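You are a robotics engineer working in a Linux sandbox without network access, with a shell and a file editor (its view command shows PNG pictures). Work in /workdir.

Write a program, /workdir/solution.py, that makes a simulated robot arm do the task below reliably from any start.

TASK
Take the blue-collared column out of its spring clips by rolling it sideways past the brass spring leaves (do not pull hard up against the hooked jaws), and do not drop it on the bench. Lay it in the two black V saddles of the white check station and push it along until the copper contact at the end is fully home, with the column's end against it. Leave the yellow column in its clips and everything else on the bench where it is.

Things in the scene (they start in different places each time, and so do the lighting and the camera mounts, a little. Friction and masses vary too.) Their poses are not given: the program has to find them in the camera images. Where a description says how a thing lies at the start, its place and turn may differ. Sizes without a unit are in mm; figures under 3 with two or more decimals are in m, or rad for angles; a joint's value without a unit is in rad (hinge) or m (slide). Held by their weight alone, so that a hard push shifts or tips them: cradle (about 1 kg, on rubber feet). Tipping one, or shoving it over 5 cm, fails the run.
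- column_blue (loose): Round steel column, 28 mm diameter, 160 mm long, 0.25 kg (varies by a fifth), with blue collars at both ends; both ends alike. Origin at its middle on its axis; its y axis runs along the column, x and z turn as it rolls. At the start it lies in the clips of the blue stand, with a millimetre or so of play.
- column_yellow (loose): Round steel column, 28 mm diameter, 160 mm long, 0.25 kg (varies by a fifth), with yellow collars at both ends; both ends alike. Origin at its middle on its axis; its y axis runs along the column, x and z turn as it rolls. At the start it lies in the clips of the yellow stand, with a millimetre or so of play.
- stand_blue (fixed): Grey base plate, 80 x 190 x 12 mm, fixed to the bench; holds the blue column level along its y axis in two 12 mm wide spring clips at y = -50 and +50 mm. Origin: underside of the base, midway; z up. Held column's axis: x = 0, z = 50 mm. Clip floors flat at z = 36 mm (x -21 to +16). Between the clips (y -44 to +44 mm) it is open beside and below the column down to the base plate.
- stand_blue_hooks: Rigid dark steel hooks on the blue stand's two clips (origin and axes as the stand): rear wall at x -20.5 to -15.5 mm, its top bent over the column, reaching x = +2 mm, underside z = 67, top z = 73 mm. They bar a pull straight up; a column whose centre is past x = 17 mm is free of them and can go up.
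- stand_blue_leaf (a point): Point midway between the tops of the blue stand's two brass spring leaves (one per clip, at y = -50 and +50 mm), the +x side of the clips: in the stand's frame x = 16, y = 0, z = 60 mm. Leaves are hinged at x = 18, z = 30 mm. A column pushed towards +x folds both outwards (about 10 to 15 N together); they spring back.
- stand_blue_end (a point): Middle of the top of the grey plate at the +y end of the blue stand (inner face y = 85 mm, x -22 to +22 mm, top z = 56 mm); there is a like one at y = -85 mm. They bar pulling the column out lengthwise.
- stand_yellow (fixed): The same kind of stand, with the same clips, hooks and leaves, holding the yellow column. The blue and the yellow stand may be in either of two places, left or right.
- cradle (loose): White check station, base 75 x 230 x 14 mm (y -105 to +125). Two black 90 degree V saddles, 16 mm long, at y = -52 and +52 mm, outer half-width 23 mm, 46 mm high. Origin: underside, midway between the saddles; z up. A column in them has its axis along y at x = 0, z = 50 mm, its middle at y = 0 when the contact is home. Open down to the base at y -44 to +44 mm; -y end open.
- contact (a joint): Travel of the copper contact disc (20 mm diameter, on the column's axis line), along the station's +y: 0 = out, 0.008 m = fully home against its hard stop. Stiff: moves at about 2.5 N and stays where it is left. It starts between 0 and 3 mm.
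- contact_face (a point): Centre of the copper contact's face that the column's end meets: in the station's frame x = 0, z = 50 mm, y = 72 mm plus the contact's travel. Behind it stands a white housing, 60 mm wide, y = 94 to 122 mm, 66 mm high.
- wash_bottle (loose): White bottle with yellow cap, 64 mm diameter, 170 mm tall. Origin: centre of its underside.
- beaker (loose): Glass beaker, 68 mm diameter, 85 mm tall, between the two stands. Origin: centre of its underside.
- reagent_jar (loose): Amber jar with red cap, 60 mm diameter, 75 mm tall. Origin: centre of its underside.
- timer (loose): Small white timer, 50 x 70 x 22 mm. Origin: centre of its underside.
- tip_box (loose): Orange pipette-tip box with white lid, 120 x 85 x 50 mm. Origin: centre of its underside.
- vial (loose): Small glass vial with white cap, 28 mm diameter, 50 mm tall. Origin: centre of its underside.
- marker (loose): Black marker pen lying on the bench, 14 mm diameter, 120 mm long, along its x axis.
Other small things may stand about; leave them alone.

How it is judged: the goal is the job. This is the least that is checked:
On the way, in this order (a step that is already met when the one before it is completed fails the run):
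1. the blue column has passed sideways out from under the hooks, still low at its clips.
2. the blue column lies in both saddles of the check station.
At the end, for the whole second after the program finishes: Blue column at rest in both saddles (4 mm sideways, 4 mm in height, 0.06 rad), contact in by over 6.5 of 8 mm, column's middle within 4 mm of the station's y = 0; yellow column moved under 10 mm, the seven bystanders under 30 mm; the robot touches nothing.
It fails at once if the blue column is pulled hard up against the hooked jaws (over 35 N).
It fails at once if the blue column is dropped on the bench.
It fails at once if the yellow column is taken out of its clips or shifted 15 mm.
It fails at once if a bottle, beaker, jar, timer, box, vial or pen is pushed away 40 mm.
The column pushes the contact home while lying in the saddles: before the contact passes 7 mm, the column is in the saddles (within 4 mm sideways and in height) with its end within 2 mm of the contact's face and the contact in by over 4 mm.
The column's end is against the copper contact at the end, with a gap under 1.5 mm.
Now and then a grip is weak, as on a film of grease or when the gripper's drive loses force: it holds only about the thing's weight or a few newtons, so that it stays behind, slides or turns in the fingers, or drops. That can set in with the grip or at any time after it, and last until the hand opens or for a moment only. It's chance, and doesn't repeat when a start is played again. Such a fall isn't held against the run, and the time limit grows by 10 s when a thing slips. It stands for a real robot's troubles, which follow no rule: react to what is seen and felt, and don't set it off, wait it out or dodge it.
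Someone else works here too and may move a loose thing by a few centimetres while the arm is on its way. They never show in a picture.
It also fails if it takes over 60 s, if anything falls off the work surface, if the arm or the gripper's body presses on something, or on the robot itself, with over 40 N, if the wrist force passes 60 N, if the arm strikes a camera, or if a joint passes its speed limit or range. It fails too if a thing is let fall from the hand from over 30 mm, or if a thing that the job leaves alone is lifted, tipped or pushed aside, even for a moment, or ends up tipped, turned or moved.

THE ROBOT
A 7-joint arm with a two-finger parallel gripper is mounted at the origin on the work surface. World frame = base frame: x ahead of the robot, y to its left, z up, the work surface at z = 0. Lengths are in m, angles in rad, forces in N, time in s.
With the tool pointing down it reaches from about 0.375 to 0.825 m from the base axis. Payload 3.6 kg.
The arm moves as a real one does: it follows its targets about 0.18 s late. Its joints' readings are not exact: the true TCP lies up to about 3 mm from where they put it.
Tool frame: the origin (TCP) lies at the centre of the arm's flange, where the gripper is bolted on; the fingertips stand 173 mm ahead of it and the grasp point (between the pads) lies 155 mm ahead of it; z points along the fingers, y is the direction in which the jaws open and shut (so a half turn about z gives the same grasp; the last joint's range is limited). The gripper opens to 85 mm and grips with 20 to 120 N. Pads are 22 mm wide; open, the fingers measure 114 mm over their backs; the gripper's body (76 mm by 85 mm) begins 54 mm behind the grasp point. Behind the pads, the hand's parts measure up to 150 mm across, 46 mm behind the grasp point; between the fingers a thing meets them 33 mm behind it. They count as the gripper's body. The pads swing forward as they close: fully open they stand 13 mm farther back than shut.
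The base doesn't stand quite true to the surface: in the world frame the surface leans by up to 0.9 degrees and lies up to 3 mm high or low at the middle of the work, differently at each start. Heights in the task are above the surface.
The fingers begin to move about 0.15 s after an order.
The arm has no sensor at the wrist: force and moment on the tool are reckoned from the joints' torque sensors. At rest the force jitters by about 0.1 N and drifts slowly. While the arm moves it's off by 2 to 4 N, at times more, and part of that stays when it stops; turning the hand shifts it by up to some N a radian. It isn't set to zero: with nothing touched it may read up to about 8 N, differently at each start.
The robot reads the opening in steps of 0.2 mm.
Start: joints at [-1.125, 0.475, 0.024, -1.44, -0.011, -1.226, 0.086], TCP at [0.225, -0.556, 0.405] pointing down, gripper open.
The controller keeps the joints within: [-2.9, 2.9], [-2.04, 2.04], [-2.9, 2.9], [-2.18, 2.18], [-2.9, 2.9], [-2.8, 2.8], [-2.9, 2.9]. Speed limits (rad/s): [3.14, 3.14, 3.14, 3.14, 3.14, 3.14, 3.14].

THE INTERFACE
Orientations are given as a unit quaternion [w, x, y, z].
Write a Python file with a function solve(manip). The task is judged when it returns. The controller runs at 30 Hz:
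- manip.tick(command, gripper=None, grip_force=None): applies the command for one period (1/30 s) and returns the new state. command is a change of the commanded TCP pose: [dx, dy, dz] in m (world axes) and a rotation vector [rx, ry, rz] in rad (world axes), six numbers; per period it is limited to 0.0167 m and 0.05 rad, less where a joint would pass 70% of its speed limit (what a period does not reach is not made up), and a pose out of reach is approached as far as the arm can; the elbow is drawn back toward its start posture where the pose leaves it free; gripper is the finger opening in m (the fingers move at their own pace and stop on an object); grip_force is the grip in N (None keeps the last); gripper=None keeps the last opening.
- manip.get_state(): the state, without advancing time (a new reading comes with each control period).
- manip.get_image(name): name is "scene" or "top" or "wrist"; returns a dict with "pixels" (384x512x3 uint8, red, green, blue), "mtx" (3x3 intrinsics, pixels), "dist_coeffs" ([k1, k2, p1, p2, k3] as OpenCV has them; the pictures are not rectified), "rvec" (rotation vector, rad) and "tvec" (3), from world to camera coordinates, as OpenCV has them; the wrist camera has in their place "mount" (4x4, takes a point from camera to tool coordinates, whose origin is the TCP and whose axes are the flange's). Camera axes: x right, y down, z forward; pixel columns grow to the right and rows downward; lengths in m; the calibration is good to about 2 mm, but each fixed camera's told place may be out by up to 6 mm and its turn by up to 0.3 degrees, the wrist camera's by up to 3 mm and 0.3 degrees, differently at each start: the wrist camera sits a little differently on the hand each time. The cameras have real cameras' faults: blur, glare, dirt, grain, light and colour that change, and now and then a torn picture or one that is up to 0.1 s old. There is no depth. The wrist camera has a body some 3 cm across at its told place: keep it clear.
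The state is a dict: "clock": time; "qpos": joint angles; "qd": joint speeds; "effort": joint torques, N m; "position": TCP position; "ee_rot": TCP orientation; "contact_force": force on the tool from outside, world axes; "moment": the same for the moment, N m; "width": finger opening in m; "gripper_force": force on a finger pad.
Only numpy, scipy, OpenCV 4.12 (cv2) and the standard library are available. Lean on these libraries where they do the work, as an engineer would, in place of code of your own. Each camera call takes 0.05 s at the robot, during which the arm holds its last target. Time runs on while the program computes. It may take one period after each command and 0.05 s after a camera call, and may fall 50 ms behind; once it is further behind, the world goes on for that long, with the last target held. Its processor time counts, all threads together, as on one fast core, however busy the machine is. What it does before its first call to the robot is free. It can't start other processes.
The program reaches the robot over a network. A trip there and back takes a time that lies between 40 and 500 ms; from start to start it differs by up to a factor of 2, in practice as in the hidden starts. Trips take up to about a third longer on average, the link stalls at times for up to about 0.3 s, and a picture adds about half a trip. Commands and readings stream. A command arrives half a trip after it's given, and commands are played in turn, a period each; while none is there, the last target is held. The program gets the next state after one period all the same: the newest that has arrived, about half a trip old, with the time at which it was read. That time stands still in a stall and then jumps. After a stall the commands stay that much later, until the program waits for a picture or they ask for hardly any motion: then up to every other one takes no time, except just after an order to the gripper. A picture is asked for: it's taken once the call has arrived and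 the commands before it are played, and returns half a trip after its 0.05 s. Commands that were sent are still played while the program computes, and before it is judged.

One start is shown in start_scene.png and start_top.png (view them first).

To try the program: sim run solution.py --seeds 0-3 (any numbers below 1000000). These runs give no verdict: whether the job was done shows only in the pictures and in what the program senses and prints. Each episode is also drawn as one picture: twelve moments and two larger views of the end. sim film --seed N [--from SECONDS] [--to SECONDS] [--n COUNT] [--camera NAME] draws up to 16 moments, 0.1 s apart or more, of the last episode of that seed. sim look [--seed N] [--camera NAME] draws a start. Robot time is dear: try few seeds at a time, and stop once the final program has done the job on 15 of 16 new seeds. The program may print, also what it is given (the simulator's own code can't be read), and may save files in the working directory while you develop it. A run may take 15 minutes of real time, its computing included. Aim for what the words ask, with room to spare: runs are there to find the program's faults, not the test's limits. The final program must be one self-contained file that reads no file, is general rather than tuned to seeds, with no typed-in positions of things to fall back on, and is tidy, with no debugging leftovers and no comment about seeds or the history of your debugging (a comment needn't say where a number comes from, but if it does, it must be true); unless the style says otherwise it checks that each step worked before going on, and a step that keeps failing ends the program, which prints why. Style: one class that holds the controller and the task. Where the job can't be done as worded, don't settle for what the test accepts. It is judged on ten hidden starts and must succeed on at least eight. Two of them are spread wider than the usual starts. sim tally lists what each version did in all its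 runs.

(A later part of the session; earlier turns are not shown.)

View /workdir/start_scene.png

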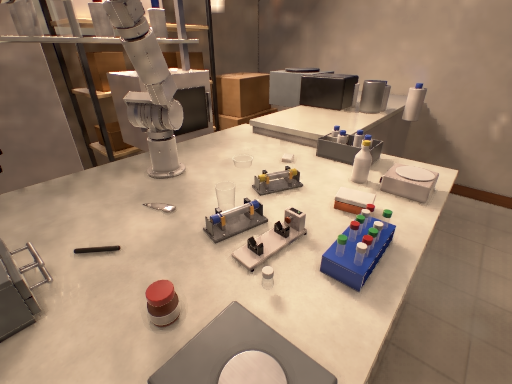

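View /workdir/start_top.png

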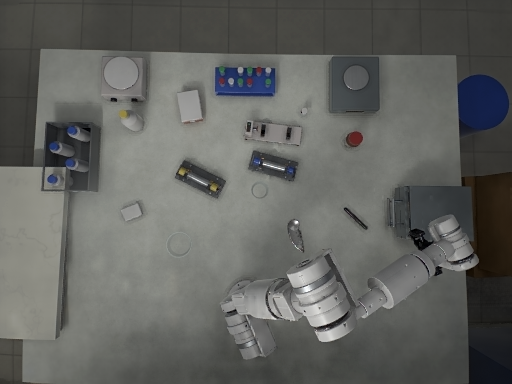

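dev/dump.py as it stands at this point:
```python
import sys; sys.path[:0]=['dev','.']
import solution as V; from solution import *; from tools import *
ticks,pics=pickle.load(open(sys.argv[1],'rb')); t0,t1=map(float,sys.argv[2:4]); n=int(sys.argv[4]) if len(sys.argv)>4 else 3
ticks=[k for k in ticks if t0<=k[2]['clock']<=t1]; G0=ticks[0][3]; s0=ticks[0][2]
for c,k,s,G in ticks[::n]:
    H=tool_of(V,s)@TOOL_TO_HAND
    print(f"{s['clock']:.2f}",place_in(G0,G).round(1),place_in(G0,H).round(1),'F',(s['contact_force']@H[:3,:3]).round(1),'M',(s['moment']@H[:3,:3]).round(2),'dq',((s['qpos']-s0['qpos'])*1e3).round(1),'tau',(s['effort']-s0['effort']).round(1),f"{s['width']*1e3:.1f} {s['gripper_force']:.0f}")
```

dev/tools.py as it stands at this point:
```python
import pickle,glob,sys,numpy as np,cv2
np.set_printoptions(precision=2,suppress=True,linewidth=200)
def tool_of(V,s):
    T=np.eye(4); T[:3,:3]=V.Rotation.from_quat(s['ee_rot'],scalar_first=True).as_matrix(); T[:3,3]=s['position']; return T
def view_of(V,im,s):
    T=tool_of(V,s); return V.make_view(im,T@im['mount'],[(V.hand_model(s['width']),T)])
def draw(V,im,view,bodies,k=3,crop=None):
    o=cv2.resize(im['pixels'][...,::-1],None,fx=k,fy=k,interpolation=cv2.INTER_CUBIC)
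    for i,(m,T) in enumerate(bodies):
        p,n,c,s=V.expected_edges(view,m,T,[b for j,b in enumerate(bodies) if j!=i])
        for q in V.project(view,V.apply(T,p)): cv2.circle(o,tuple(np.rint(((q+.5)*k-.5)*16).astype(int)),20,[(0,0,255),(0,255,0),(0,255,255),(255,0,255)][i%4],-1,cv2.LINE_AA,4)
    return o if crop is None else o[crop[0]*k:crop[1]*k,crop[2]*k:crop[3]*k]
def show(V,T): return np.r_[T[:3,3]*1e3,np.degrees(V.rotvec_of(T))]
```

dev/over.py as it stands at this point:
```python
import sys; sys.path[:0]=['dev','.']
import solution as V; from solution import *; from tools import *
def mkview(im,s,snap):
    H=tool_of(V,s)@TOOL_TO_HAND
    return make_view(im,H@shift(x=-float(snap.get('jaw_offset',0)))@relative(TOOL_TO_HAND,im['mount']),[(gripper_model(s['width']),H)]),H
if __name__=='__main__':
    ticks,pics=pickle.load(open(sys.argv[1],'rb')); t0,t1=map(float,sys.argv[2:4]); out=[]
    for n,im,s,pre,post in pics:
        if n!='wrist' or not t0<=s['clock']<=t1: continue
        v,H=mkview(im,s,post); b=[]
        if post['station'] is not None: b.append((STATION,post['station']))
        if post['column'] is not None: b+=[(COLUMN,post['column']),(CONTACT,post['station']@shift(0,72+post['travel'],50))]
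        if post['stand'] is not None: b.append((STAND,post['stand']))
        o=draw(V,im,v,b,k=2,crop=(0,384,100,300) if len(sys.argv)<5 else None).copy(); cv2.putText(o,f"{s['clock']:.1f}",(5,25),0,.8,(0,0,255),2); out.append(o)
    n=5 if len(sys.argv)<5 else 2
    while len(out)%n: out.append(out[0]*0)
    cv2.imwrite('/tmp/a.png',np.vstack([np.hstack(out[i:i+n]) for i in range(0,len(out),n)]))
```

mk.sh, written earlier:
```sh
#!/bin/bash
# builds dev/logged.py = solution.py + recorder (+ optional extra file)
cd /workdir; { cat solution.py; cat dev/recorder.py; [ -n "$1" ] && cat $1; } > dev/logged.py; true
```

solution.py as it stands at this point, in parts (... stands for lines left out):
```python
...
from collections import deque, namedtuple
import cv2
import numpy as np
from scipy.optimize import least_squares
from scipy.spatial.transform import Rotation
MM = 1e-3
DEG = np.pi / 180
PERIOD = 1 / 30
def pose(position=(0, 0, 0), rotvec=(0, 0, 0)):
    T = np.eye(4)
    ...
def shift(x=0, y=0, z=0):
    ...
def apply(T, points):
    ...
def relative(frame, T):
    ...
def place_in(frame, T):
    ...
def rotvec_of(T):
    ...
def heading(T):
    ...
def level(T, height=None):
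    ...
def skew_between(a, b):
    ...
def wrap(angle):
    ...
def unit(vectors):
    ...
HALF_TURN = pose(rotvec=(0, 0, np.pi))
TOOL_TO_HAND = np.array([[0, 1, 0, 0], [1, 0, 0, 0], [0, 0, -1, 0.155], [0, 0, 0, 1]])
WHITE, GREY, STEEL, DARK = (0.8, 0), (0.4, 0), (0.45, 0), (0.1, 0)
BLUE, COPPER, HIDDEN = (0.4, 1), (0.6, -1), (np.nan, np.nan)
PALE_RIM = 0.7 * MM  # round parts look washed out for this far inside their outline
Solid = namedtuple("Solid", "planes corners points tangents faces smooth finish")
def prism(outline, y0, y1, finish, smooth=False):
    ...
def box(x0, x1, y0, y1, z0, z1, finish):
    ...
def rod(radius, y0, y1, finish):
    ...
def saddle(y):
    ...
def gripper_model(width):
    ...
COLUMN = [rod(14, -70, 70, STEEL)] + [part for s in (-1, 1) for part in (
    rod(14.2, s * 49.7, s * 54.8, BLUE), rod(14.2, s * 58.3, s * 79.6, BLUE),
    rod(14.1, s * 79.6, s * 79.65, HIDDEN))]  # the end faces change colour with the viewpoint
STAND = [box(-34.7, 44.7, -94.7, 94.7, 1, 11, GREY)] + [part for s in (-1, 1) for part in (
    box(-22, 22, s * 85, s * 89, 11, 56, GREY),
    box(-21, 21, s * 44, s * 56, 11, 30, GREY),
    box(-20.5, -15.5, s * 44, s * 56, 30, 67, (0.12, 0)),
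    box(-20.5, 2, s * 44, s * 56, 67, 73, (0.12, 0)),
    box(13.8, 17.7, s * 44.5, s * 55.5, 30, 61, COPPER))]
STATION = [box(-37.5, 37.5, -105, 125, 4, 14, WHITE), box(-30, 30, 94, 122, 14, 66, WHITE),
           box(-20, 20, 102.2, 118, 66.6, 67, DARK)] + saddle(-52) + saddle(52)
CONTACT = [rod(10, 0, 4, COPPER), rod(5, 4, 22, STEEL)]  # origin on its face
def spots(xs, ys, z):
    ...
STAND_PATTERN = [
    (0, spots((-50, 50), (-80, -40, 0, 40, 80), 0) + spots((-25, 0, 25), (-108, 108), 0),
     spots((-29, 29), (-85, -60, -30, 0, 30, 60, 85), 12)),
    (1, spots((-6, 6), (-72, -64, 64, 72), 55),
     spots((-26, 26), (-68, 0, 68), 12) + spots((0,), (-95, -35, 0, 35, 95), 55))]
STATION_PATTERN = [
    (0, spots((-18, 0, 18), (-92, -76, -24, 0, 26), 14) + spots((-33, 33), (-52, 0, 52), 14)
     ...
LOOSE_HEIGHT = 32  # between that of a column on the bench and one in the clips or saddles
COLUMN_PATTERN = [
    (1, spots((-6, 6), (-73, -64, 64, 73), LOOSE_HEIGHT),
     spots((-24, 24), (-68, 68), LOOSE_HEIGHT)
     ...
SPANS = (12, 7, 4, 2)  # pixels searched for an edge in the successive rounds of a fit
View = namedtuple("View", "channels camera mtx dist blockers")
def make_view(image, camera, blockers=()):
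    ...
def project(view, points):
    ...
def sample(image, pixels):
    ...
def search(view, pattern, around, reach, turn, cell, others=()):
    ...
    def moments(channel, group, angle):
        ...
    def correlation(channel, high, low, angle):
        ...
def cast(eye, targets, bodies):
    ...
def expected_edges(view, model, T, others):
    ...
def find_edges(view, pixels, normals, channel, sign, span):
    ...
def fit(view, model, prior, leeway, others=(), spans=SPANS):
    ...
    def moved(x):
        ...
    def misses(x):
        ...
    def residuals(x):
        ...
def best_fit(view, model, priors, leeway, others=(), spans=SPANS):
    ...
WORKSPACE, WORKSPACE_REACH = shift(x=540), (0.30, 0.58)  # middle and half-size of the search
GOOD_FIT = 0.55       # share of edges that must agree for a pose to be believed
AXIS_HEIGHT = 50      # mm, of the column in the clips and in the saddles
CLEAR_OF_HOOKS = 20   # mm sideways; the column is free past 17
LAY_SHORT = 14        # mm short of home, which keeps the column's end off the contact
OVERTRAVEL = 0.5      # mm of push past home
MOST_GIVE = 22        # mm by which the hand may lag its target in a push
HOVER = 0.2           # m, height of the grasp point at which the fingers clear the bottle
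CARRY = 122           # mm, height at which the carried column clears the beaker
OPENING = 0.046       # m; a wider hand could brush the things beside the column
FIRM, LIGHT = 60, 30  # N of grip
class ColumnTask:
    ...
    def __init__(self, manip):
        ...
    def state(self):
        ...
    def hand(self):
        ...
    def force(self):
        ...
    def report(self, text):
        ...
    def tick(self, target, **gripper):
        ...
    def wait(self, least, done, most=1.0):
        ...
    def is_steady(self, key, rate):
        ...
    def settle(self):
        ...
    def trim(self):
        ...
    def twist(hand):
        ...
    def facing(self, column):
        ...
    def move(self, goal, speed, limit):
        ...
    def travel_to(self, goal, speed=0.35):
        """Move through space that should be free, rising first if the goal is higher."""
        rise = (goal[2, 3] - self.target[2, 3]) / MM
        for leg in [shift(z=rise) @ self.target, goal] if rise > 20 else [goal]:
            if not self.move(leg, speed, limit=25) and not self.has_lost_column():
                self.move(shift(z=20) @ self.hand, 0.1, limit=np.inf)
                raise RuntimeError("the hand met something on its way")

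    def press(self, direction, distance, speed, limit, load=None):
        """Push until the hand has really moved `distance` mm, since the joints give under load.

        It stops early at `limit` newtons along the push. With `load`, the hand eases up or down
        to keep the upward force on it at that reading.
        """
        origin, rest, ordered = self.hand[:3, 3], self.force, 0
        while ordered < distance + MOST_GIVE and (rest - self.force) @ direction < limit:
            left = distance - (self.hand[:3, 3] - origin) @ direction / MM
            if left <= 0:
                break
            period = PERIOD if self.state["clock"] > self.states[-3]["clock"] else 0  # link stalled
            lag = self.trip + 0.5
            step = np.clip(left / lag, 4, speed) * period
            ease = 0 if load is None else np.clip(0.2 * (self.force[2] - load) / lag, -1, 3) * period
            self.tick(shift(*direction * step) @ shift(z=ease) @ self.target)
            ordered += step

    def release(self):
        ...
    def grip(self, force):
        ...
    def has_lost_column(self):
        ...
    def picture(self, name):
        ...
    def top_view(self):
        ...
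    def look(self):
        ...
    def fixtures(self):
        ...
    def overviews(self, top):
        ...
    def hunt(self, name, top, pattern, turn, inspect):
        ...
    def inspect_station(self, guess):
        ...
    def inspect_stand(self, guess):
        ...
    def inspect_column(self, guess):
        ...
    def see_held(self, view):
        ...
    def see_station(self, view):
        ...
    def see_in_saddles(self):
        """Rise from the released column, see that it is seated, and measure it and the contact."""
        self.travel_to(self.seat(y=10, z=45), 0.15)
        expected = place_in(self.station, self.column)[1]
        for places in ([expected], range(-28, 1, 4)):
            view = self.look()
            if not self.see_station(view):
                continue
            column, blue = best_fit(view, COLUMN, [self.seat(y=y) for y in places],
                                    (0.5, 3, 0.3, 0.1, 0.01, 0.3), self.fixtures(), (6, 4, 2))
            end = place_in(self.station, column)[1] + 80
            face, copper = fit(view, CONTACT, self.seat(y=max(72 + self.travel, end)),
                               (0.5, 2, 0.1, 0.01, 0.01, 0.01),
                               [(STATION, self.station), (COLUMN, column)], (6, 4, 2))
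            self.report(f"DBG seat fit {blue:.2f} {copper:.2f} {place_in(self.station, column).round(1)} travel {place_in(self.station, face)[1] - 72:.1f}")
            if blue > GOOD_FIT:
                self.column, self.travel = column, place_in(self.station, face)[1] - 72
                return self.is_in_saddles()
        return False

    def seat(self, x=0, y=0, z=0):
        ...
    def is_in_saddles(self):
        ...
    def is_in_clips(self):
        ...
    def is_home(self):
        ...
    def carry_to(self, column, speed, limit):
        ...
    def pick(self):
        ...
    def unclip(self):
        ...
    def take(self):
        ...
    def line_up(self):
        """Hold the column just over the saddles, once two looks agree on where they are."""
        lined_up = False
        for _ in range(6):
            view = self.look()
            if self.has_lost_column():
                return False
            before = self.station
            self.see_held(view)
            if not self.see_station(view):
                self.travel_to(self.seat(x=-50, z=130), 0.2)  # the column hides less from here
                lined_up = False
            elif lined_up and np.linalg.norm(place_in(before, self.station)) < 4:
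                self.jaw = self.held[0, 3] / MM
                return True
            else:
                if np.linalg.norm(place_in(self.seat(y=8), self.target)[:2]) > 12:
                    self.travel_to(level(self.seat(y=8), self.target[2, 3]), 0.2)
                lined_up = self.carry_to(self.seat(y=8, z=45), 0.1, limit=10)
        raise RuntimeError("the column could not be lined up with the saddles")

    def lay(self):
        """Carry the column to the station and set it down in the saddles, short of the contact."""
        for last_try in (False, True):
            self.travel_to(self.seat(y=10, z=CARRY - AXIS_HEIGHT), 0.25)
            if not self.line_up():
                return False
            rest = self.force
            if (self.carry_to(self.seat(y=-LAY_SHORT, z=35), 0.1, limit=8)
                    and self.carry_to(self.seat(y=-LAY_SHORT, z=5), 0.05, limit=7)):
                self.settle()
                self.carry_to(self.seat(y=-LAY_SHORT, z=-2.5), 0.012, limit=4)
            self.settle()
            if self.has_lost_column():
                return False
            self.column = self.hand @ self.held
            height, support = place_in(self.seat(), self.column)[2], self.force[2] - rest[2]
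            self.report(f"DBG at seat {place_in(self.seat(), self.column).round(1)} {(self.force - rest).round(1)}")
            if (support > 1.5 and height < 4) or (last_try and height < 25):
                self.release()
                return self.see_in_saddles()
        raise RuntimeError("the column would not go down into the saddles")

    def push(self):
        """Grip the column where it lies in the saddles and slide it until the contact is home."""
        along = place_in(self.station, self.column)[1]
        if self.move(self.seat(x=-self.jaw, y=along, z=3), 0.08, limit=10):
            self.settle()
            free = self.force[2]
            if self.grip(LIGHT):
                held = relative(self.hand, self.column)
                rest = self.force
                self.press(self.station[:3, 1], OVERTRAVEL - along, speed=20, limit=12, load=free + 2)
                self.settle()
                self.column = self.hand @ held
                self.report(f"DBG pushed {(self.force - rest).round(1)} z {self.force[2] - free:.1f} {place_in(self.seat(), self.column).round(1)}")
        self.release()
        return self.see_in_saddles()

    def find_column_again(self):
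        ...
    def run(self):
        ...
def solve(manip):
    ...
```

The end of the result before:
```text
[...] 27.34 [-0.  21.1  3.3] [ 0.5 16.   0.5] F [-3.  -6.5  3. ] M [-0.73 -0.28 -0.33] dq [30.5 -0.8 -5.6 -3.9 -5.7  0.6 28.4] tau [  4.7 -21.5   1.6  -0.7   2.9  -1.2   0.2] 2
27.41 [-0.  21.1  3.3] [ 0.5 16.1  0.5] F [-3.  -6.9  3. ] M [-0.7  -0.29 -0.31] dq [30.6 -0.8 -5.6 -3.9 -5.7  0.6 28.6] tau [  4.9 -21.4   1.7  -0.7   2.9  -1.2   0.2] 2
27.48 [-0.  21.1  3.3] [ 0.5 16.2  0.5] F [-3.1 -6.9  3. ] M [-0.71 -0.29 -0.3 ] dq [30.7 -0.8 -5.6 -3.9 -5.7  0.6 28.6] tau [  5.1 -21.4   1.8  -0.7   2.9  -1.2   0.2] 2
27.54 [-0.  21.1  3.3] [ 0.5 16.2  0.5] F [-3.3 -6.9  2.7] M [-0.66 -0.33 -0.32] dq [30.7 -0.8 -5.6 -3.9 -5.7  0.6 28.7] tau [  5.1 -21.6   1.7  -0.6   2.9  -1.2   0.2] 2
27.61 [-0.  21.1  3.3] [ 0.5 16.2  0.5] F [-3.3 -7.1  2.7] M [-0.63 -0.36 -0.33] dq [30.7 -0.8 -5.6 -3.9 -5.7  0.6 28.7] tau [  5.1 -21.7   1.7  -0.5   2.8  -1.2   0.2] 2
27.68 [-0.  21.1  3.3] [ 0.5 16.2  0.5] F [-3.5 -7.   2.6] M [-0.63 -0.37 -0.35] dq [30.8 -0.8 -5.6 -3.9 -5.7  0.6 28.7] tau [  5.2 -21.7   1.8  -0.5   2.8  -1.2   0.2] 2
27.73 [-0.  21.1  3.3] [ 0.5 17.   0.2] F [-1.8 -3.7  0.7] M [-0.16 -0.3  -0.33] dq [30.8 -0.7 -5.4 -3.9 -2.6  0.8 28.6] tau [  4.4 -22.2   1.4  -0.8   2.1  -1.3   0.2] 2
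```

```bash
cd /workdir; sim film --seed 42 --from 26.2 --to 27.7 --n 16 --camera wrist; sim film --seed 42 --from 24 --to 29.5 --n 4 --camera scene;  python3 dev/dump.py data/run_21562380.pkl 25.6 28 2| cut -c1-135
```

```text
picture: /workdir/pics/part_0_42.png
picture: /workdir/pics/part_1_42.png
25.62 [0. 0. 0.] [ 0.  -0.2  0.1] F [-2.1  1.4  4.3] M [0.25 0.43 0.12] dq [0. 0. 0. 0. 0. 0. 0.] tau [0. 0. 0. 0. 0. 0. 0.] 27.1 30
25.69 [0. 0. 0.] [ 0.  -0.1  0.1] F [-1.9  1.3  4.1] M [0.22 0.39 0.13] dq [ 0.  0. -0. -0. -0.  0. -0.] tau [-0.   0.4 -0.3  0.1  0.1 
25.76 [-0.   0.7  0. ] [ 0.  -0.1  0.1] F [-1.9  1.   4.2] M [0.16 0.41 0.12] dq [ 0.1  0.  -0.  -0.  -0.   0.   0. ] tau [ 0.3  0.6 -0
25.82 [-0.   2.   0.1] [ 0.  -0.1  0.1] F [-1.9  1.   4.1] M [0.13 0.41 0.12] dq [ 0.1  0.  -0.  -0.  -0.1  0.   0. ] tau [ 0.4  0.9 -0
25.89 [-0.   3.3  0.1] [ 0.  -0.1  0.1] F [-1.8  0.1  4.1] M [-0.    0.38  0.13] dq [ 0.3  0.  -0.2 -0.  -0.1  0.   0.1] tau [ 1.1  0.3
25.96 [-0.   4.7  0.2] [-0.  -0.1  0.1] F [-1.1 -0.2  2.4] M [-0.05  0.23  0.15] dq [ 1.1  0.1 -1.  -0.  -0.1  0.1  0.4] tau [ 1.4 -1.6
26.02 [-0.   6.   0.2] [0.  0.4 0.1] F [-2.7  0.6  2.2] M [0.09 0.51 0.15] dq [ 2.4  0.1 -1.6 -0.2 -0.2  0.   1.3] tau [ 1.  -4.3 -0.7 
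26.09 [-0.   7.3  0.3] [-0.   0.9  0.1] F [-0.6 -0.1  4.8] M [-0.02  0.16  0.18] dq [ 4.6 -0.  -2.7 -1.  -1.7  0.7  3.6] tau [ 0.8 -6.8
26.16 [-0.   8.7  0.3] [-0.   0.9  0. ] F [ 0.5 -0.2  6.5] M [-0.12 -0.03  0.16] dq [ 6.8 -0.1 -3.9 -1.9 -4.7  1.8  5.8] tau [ 0.4 -9.8
26.23 [-0.  10.   0.4] [-0.1  1.1  0. ] F [ 1.1 -3.   7.6] M [-0.44 -0.11  0.17] dq [ 8.8 -0.2 -5.6 -2.7 -4.9  3.   7.3] tau [  2.6 -12
26.29 [-0.  11.3  0.5] [-0.1  1.8 -0.1] F [ 0.7 -3.9  9.3] M [-0.55  0.01  0.19] dq [10.5 -0.3 -6.5 -3.3 -5.   3.6  8.9] tau [  2.8 -15
26.36 [-0.  12.7  0.6] [-0.1  2.3 -0.1] F [-0.9 -4.7 11.1] M [-0.67  0.25  0.13] dq [12.2 -0.4 -7.4 -4.  -5.1  4.3 10.3] tau [  4.  -16
26.43 [-0.  14.   0.8] [-0.1  3.3 -0.1] F [-0.5 -4.7 10.3] M [-0.66  0.19  0.12] dq [14.  -0.9 -7.8 -5.1 -5.1  5.  11.8] tau [  4.  -16
26.49 [-0.  15.3  1. ] [-0.1  4.7 -0.1] F [-1.7 -4.  10.7] M [-0.62  0.32  0.06] dq [16.2 -1.5 -8.  -6.4 -5.1  5.5 13.8] tau [  3.8 -16
26.56 [-0.  16.5  1.2] [-0.1  6.1 -0.1] F [-0.2 -5.1 10.8] M [-0.77  0.09  0.09] dq [18.4 -2.1 -8.1 -7.7 -5.   6.  16. ] tau [  3.9 -15
26.62 [-0.  17.5  1.4] [-0.1  7.4 -0. ] F [-1.2 -3.6 11.8] M [-0.63  0.16  0.09] dq [20.4 -2.6 -8.3 -8.8 -4.7  6.4 17.7] tau [  3.2 -15
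26.69 [-0.  18.4  1.6] [-0.1  9.1 -0. ] F [-1.8 -3.4  9.1] M [-0.66  0.33  0.04] dq [ 22.9  -3.4  -8.4 -10.2  -4.2   6.8  19.7] tau [  
26.76 [-0.  19.1  1.8] [-0.   9.8  0. ] F [-0.7 -4.9  8.1] M [-0.79  0.13  0.11] dq [ 24.5  -3.8  -9.1 -11.3  -4.3   8.   21. ] tau [  
26.82 [-0.  19.6  2. ] [-0.1 10.5  0. ] F [-0.5 -4.1  7.7] M [-0.68  0.08  0.14] dq [ 25.8  -4.3  -9.4 -12.2  -4.3   8.6  22.2] tau [  
26.89 [-0.  20.1  2.2] [-0.  11.7  0.1] F [-0.2 -3.1  6.4] M [-0.55  0.07  0.14] dq [ 27.6  -4.8  -9.4 -13.2  -3.9   9.   23.7] tau [  
26.96 [-0.  20.5  2.3] [-0.  12.7  0.1] F [-0.8 -4.2  4.9] M [-0.62  0.19  0.07] dq [ 28.9  -5.2  -9.5 -13.9  -3.5   9.2  24.8] tau [  
27.02 [-0.  20.7  2.4] [-0.  13.5  0.1] F [-0.3 -3.9  4.9] M [-0.61  0.11  0.09] dq [ 29.9  -5.5  -9.5 -14.5  -3.2   9.4  25.6] tau [  
27.09 [-0.  21.   2.5] [-0.  14.2  0.1] F [ 0.6 -3.7  6.5] M [-0.77 -0.14  0.16] dq [ 31.1  -5.8  -9.5 -15.1  -2.9   9.5  26.5] tau [  
27.16 [-0.  21.3  2.6] [-0.  14.4  0.1] F [ 1.2 -4.3  5.7] M [-0.78 -0.18  0.18] dq [ 31.6  -6.   -9.9 -15.5  -2.9  10.1  27. ] tau [  
27.23 [-0.  21.4  2.6] [ 0.  14.7  0.1] F [ 1.1 -4.3  6. ] M [-0.81 -0.21  0.18] dq [ 32.1  -6.1 -10.  -15.8  -2.9  10.5  27.4] tau [  
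27.29 [-0.  21.4  2.6] [ 0.1 15.1  0.1] F [ 1.1 -4.2  5.6] M [-0.77 -0.19  0.18] dq [ 32.7  -6.3 -10.  -16.1  -2.8  10.8  27.8] tau [  
27.36 [-0.  21.4  2.6] [ 0.2 15.5  0.1] F [ 1.8 -3.6  5.7] M [-0.7  -0.32  0.23] dq [ 33.2  -6.4 -10.  -16.3  -2.5  11.   28.1] tau [  
27.43 [-0.  21.4  2.6] [ 0.2 15.7  0.1] F [ 1.6 -3.4  5.6] M [-0.69 -0.3   0.21] dq [ 33.5  -6.5 -10.  -16.4  -2.3  11.1  28.3] tau [  
27.49 [-0.  21.4  2.6] [ 0.2 15.8  0.1] F [ 1.4 -4.   5.4] M [-0.78 -0.23  0.17] dq [ 33.7  -6.5 -10.  -16.5  -2.3  11.1  28.4] tau [  
27.56 [-0.  21.4  2.6] [ 0.2 15.9  0.1] F [ 1.4 -4.1  5.4] M [-0.79 -0.25  0.18] dq [ 33.8  -6.5 -10.  -16.5  -2.2  11.1  28.4] tau [  
27.62 [-0.  21.4  2.6] [ 0.2 16.   0.1] F [ 1.5 -3.9  5.3] M [-0.75 -0.24  0.17] dq [ 33.8  -6.5 -10.  -16.5  -2.2  11.1  28.4] tau [  
27.69 [-0.  21.4  2.6] [ 0.2 16.   0.1] F [ 1.5 -4.   5.5] M [-0.76 -0.27  0.18] dq [ 33.9  -6.5 -10.1 -16.5  -2.1  11.1  28.4] tau [  
27.77 [-0.  21.4  2.6] [ 0.2 16.   0.1] F [ 1.4 -4.1  5.2] M [-0.77 -0.26  0.18] dq [ 34.   -6.5 -10.2 -16.5  -2.   11.2  28.4] tau [  
27.82 [-0.  21.4  2.6] [ 0.2 19.9 -0.7] F [ 2.3 -1.3  1.1] M [-0.03 -0.43  0.17] dq [ 34.1  -6.4  -6.7 -17.2   5.3   9.4  27. ] tau [  
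27.89 [-0.  21.4  2.6] [ 0.8 24.5 -0.9] F [0.7 1.5 0.1] M [ 0.27 -0.15  0.13] dq [ 39.5  -6.6  -5.3 -17.7   6.2   7.8  26.9] tau [ -1.4
27.95 [-0.  21.4  3.4] [ 1.9 27.6 -0.3] F [ 0.6  0.6 -0.2] M [ 0.09 -0.08  0.04] dq [ 44.4  -7.6  -5.1 -17.8   6.3   7.8  26.9] tau [ -
```

View /workdir/pics/part_0_42.png

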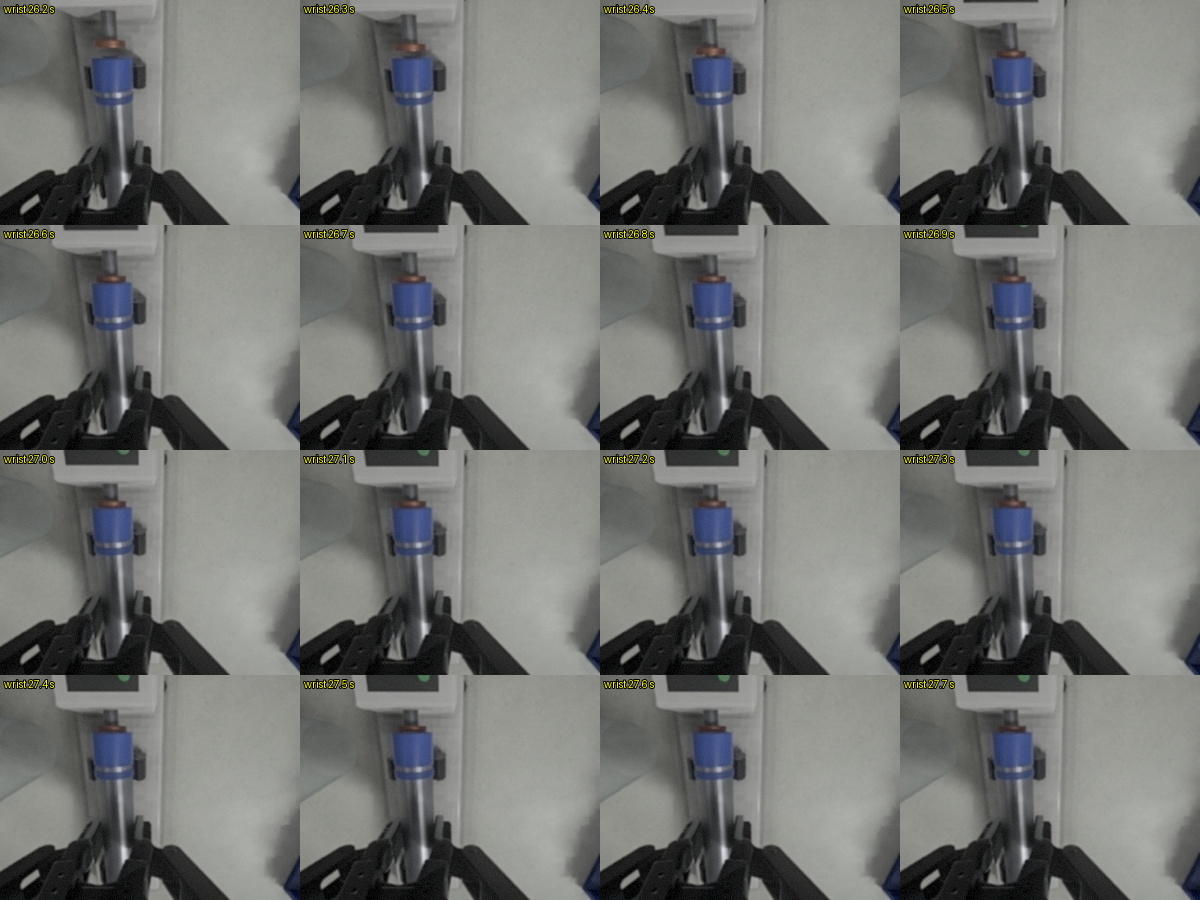

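```bash
cd /workdir; cat > dev/slide.py <<'E'
import sys; sys.path[:0]=['dev','.']
import solution as V; from solution import *; from tools import *; from over import mkview
for f in sys.argv[1:]:
    ticks,pics=pickle.load(open(f,'rb')); L=[]
    for n,im,s,pre,post in pics:
        if n=='wrist' and post['stand'] is not None and s['width']>.035:
            v,H=mkview(im,s,post)
            if np.linalg.norm(place_in(post['station'],H)-[0,10,95])<8: L.append((v,H,post,s['clock']))
    for a,b in zip(L,L[1:]):
        S=a[2]['station']; x,y=np.meshgrid(np.arange(-150,190,.5)*MM,np.arange(-30,130,.5)*MM)
        g=[np.nan_to_num(sample(k[0].channels[0],project(k[0],apply(S,np.stack([x,y,x*0],-1)))),nan=1) for k in (a,b)]
        g=[cv2.GaussianBlur(i,(0,0),1.5)-cv2.GaussianBlur(i,(0,0),10) for i in g]; r=[]
        for sl in (np.s_[20:-20,10:150],np.s_[20:-20,470:650]):
            d,q=cv2.phaseCorrelate(g[0][sl].copy(),g[1][sl].copy(),cv2.createHanningWindow(g[0][sl].shape[::-1],cv2.CV_32F)); r.append((np.array(d)/2).round(1).tolist()+[round(q,2)])
        m=cv2.matchTemplate(g[1][:,460:660],g[0][40:-40,480:640],cv2.TM_CCOEFF_NORMED); _,q,_,l=cv2.minMaxLoc(m)
        m=cv2.matchTemplate(g[1][:,0:170],g[0][40:-40,20:150],cv2.TM_CCOEFF_NORMED); _,q2,_,l2=cv2.minMaxLoc(m)
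        print(f[-12:],round(b[3]),'station',place_in(S,b[2]['station'])[:2].round(1),'background',(np.array(l)-(20,40))/2,round(q,2),(np.array(l2)-(20,40))/2,round(q2,2))
E
python3 dev/slide.py data/run_*.pkl
```

```text
21479915.pkl 32 station [-1.4  0.2] background [0. 0.] 0.99 [0. 0.] 0.93
21479915.pkl 37 station [-1.5  0.1] background [0. 0.] 0.99 [0. 0.] 0.89
21479915.pkl 38 station [-0.1 -0.1] background [0. 0.] 0.99 [0. 0.] 0.98
21479915.pkl 49 station [-1.1  0. ] background [0. 0.] 0.98 [0. 0.] 0.87
21479915.pkl 50 station [-0.  0.] background [0. 0.] 0.99 [0. 0.] 0.98
21499167.pkl 29 station [0.9 0.4] background [0.  0.5] 0.99 [0. 0.] 0.92
21499582.pkl 28 station [-0.1  0.7] background [-0.5  1. ] 0.95 [0.  0.5] 0.97
21500556.pkl 29 station [-0.   0.4] background [0.  0.5] 0.96 [0.  0.5] 0.95
21500556.pkl 35 station [0.2 1.1] background [0. 0.] 0.98 [0. 0.] 0.97
21562184.pkl 29 station [2.4 1.6] background [0.5 0. ] 0.86 [ 0.  -0.5] 0.98
21562267.pkl 29 station [0.7 4.6] background [0. 3.] 0.95 [0. 2.] 0.84
21562380.pkl 29 station [0.5 2.2] background [0.  0.5] 0.95 [0.  0.5] 0.94
```

```bash
cd /workdir; python3 - <<'E'
s=open('solution.py').read()
def rep(a,b):
    global s
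    assert s.count(a)==1,a
    s=s.replace(a,b)
rep('''    def press(self, direction, distance, speed, limit, load=None):
        """Push until the hand has really moved `distance` mm, since the joints give under load.

        It stops early at `limit` newtons along the push. With `load`, the hand eases up or down
        to keep the upward force on it at that reading.
        """
''','''    def press(self, direction, distance, speed, limit):
        """Push at up to `speed` mm/s until the hand has really moved `distance` mm, since the
        joints give under load. Stop early at `limit` newtons along the push."""
''')
a=s.index("            period = PERIOD if"); b=s.index("            ordered += step")
s=s[:a]+'''            link_is_live = self.state["clock"] > self.states[-3]["clock"]
            step = np.clip(left / (self.trip + 0.5), 4, speed) * PERIOD * link_is_live
            self.tick(shift(*direction * step) @ self.target)
'''+s[b:]
a=s.index("            free = self.force[2]\n"); b=s.index("        self.release()\n        return self.see_in_saddles()\n\n    def find")
s=s[:a]+'''            if self.grip(LIGHT):
                held = relative(self.hand, self.column)
                rest = self.force
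                self.press(self.station[:3, 1], OVERTRAVEL - along, speed=18, limit=15)
                self.column = self.hand @ held
                self.report(f"DBG pushed {(self.force - rest).round(1)} {place_in(self.seat(), self.column).round(1)}")
'''+s[b:]
rep('''        expected = place_in(self.station, self.column)[1]
        for places in ([expected], range(-28, 1, 4)):
            view = self.look()
            if not self.see_station(view):
                continue
''','''        for anywhere in (False, True):
            view = self.look()
            if not self.see_station(view):
                continue
            places = range(-28, 1, 4) if anywhere else [min(place_in(self.station, self.column)[1], 0)]
''')
a=s.index("            rest = self.force\n            if (self.carry_to"); b=s.index("            if self.has_lost_column():\n                return False\n            self.column = self.hand @ self.held")
s=s[:a]+'''            touched = self.lower()
'''+s[b:]
rep('''            height, support = place_in(self.seat(), self.column)[2], self.force[2] - rest[2]
            self.report(f"DBG at seat {place_in(self.seat(), self.column).round(1)} {(self.force - rest).round(1)}")
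            if (support > 1.5 and height < 4) or''','''            height = place_in(self.seat(), self.column)[2]
            if (touched and height < 4) or''')
rep('''    def lay(self):''','''    def lower(self):
        """Lower the column, ever more slowly, and say whether something has taken its weight."""
        hanging = self.force[2]
        self.carry_to(self.seat(y=-LAY_SHORT, z=35), 0.1, limit=8)
        for height, speed in ((4, 0.05), (-0.5, 0.015), (-2, 0.015), (-3.5, 0.015)):
            self.carry_to(self.seat(y=-LAY_SHORT, z=height), speed, limit=6)
            self.settle()
            self.report(f"DBG lower {place_in(self.seat(), self.hand @ self.held).round(1)} {self.force[2] - hanging:.1f}")
            if self.force[2] - hanging > (4 if height > 0 else 2):
                return True
            if height > 0:
                hanging = self.force[2]
        return False

    def lay(self):''')
open('solution.py','w').write(s)
E
dev/mk.sh; time sim run dev/logged.py --seeds 100-107 > /tmp/o.txt; grep -v "fit" /tmp/o.txt
```

```text
seed 100: ran (30.47 s, 0.85 s of it while the program computed)
  peaks (forces smoothed over 0.04 s; joint_speed as a share of its limit): {'wrist_N': 12.97, 'joint_speed': 0.31}
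  printed:
     10.8 s  DBG grip 0.0263 58.9
     13.2 s  DBG unclip [21.9  5.3 51.5] [-7.9  3.9  7.5]
     20.8 s  DBG lower [  0.4 -13.5   4.2] 0.8
     21.6 s  DBG lower [  0.3 -14.    0.9] 7.3
     25.7 s  DBG grip 0.0271 30.1
     27.5 s  DBG pushed [ 2.8 -7.6  6.5] [ 0.5  0.5 -0.1]
     29.0 s  done: the contact is in by 8.0 mm
    /workdir/data/run_21582132.pkl trip 0.044
seed 101: ran (29.77 s, 0.79 s of it while the program computed)
  peaks (forces smoothed over 0.04 s; joint_speed as a share of its limit): {'wrist_N': 12.23, 'joint_speed': 0.22}
  printed:
     10.7 s  DBG grip 0.0263 59.2
     13.5 s  DBG unclip [20.8 -4.4 51.7] [-6.8 -5.1  5.1]
     20.3 s  DBG lower [  0.3 -13.9   4.3] 0.2
     21.2 s  DBG lower [  0.3 -13.9   0.5] 8.8
     24.8 s  DBG grip 0.0269 30.4
     26.8 s  DBG pushed [ 3.6 -9.8  1.8] [-0.3  0.5  0.1]
     28.3 s  done: the contact is in by 7.5 mm
    /workdir/data/run_21581195.pkl trip 0.05
seed 102: ran (31.42 s, 0.79 s of it while the program computed)
  peaks (forces smoothed over 0.04 s; joint_speed as a share of its limit): {'wrist_N': 19.34, 'joint_speed': 0.26}; upsets: ['cradle was moved 26 mm at 2.8 s']
  printed:
     11.2 s  DBG grip 0.0265 58.8
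     13.9 s  DBG unclip [22.9 -0.5 50.7] [-10.9   1.8  10.4]
     21.6 s  DBG lower [  0.6 -13.7   4.3] 0.4
     22.4 s  DBG lower [ -0.2 -14.3   0.7] 9.8
     26.2 s  DBG grip 0.0271 30.1
     28.3 s  DBG pushed [ 4.1 -8.7  2.5] [-0.1  0.5 -0. ]
     30.0 s  done: the contact is in by 7.8 mm
    /workdir/data/run_21581909.pkl trip 0.056
seed 103: ran (29.77 s, 0.78 s of it while the program computed)
  peaks (forces smoothed over 0.04 s; joint_speed as a share of its limit): {'wrist_N': 11.36, 'joint_speed': 0.34}; upsets: ['cradle was moved 18 mm at 2.3 s']
  printed:
     10.2 s  DBG grip 0.0263 58.8
     12.7 s  DBG unclip [21.1 -5.1 51.7] [-11.7  -0.9   8.7]
     19.9 s  DBG lower [  0.4 -14.3   4.5] -1.6
     20.7 s  DBG lower [ -0.  -14.3   0.1] 2.3
     24.9 s  DBG grip 0.0271 30.5
     26.7 s  DBG pushed [ 1.1 -8.9  1.8] [-0.2  0.5  0. ]
     28.3 s  done: the contact is in by 7.7 mm
    /workdir/data/run_21581681.pkl trip 0.061
seed 104: ran (30.94 s, 0.82 s of it while the program computed)
  peaks (forces smoothed over 0.04 s; joint_speed as a share of its limit): {'wrist_N': 19.23, 'joint_speed': 0.26}
  printed:
     10.8 s  DBG grip 0.0263 59.2
     13.2 s  DBG unclip [22.3  0.7 50.7] [-10.1   3.4   9.5]
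     20.7 s  DBG lower [  0.4 -13.7   4.4] -0.1
     21.6 s  DBG lower [ -0.1 -14.2   0.6] 9.0
     25.3 s  DBG grip 0.0271 30.1
     27.8 s  DBG pushed [  2.8 -13.8   9.2] [-0.1  0.5 -0.1]
     29.5 s  done: the contact is in by 7.6 mm
    /workdir/data/run_21590575.pkl trip 0.056
seed 105: ran (30.98 s, 0.81 s of it while the program computed)
  peaks (forces smoothed over 0.04 s; joint_speed as a share of its limit): {'wrist_N': 19.11, 'joint_speed': 0.22}; upsets: ['cradle was moved 29 mm at 2.7 s']
  printed:
     10.9 s  DBG grip 0.0263 59.0
     13.4 s  DBG unclip [22.   3.3 51. ] [-10.1  -2.5   7.6]
     20.8 s  DBG lower [  0.4 -13.9   4.3] -2.9
     21.6 s  DBG lower [  0.2 -13.7   0.2] 6.2
     25.6 s  DBG grip 0.0271 30.7
     27.9 s  DBG pushed [  3.3 -12.   10.7] [-0.   0.5 -0.2]
     29.6 s  done: the contact is in by 7.8 mm
    /workdir/data/run_21590776.pkl trip 0.04
seed 106: ran (49.12 s, 1.18 s of it while the program computed)
  peaks (forces smoothed over 0.04 s; joint_speed as a share of its limit): {'wrist_N': 23.48, 'joint_speed': 0.32}
  printed:
     10.3 s  DBG grip 0.0263 58.9
     12.9 s  DBG unclip [20.1 -5.1 50.9] [-10.7  -1.8   6.5]
     19.4 s  DBG lower [  0.5 -14.    4.5] -1.4
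     20.2 s  DBG lower [  0.6 -14.1   0.4] 6.2
     23.9 s  DBG grip 0.0269 30.4
     26.3 s  DBG pushed [-9.2 -7.   5.7] [ 1.4  0.5 -0.1]
     29.9 s  DBG grip 0.0269 30.3
     31.1 s  DBG pushed [-0.8 -2.4 -3.4] [-0.1  0.7 -0.4]
     34.6 s  DBG grip 0.0269 30.4
     39.4 s  DBG pushed [ -7.4 -10.7   8.6] [ 1.3  0.5 -0.2]
     43.1 s  DBG grip 0.0269 30.3
     46.2 s  DBG pushed [-1.4 -2.1  3.3] [-0.1  1.4 -1. ]
     47.7 s  done: the contact is in by 7.9 mm
    /workdir/data/run_21597907.pkl trip 0.04
seed 107: ran (29.42 s, 0.81 s of it while the program computed)
  peaks (forces smoothed over 0.04 s; joint_speed as a share of its limit): {'wrist_N': 22.52, 'joint_speed': 0.18}
  printed:
     10.9 s  DBG grip 0.0263 59.0
     13.4 s  DBG unclip [21.8  2.7 49.6] [-13.9   2.5  12.6]
     19.6 s  DBG lower [  0.4 -15.    4.3] -0.9
     20.5 s  DBG lower [  0.2 -14.2  -0.1] 5.3
     24.5 s  DBG grip 0.0271 30.2
     26.4 s  DBG pushed [ 1.3 -8.9  3.1] [-0.2  0.5 -0.1]
     28.0 s  done: the contact is in by 7.7 mm
    /workdir/data/run_21590307.pkl trip 0.056
seed 100 drawn, picture: /workdir/pics/film_20_100.png
seed 101 drawn, picture: /workdir/pics/film_20_101.png
seed 102 drawn, picture: /workdir/pics/film_20_102.png
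seed 103 drawn, picture: /workdir/pics/film_20_103.png
seed 104 drawn, picture: /workdir/pics/film_20_104.png
seed 105 drawn, picture: /workdir/pics/film_20_105.png
seed 106 drawn, picture: /workdir/pics/film_20_106.png
seed 107 drawn, picture: /workdir/pics/film_20_107.png
8 run

real	4m13.911s
user	0m0.032s
sys	0m0.019s
```

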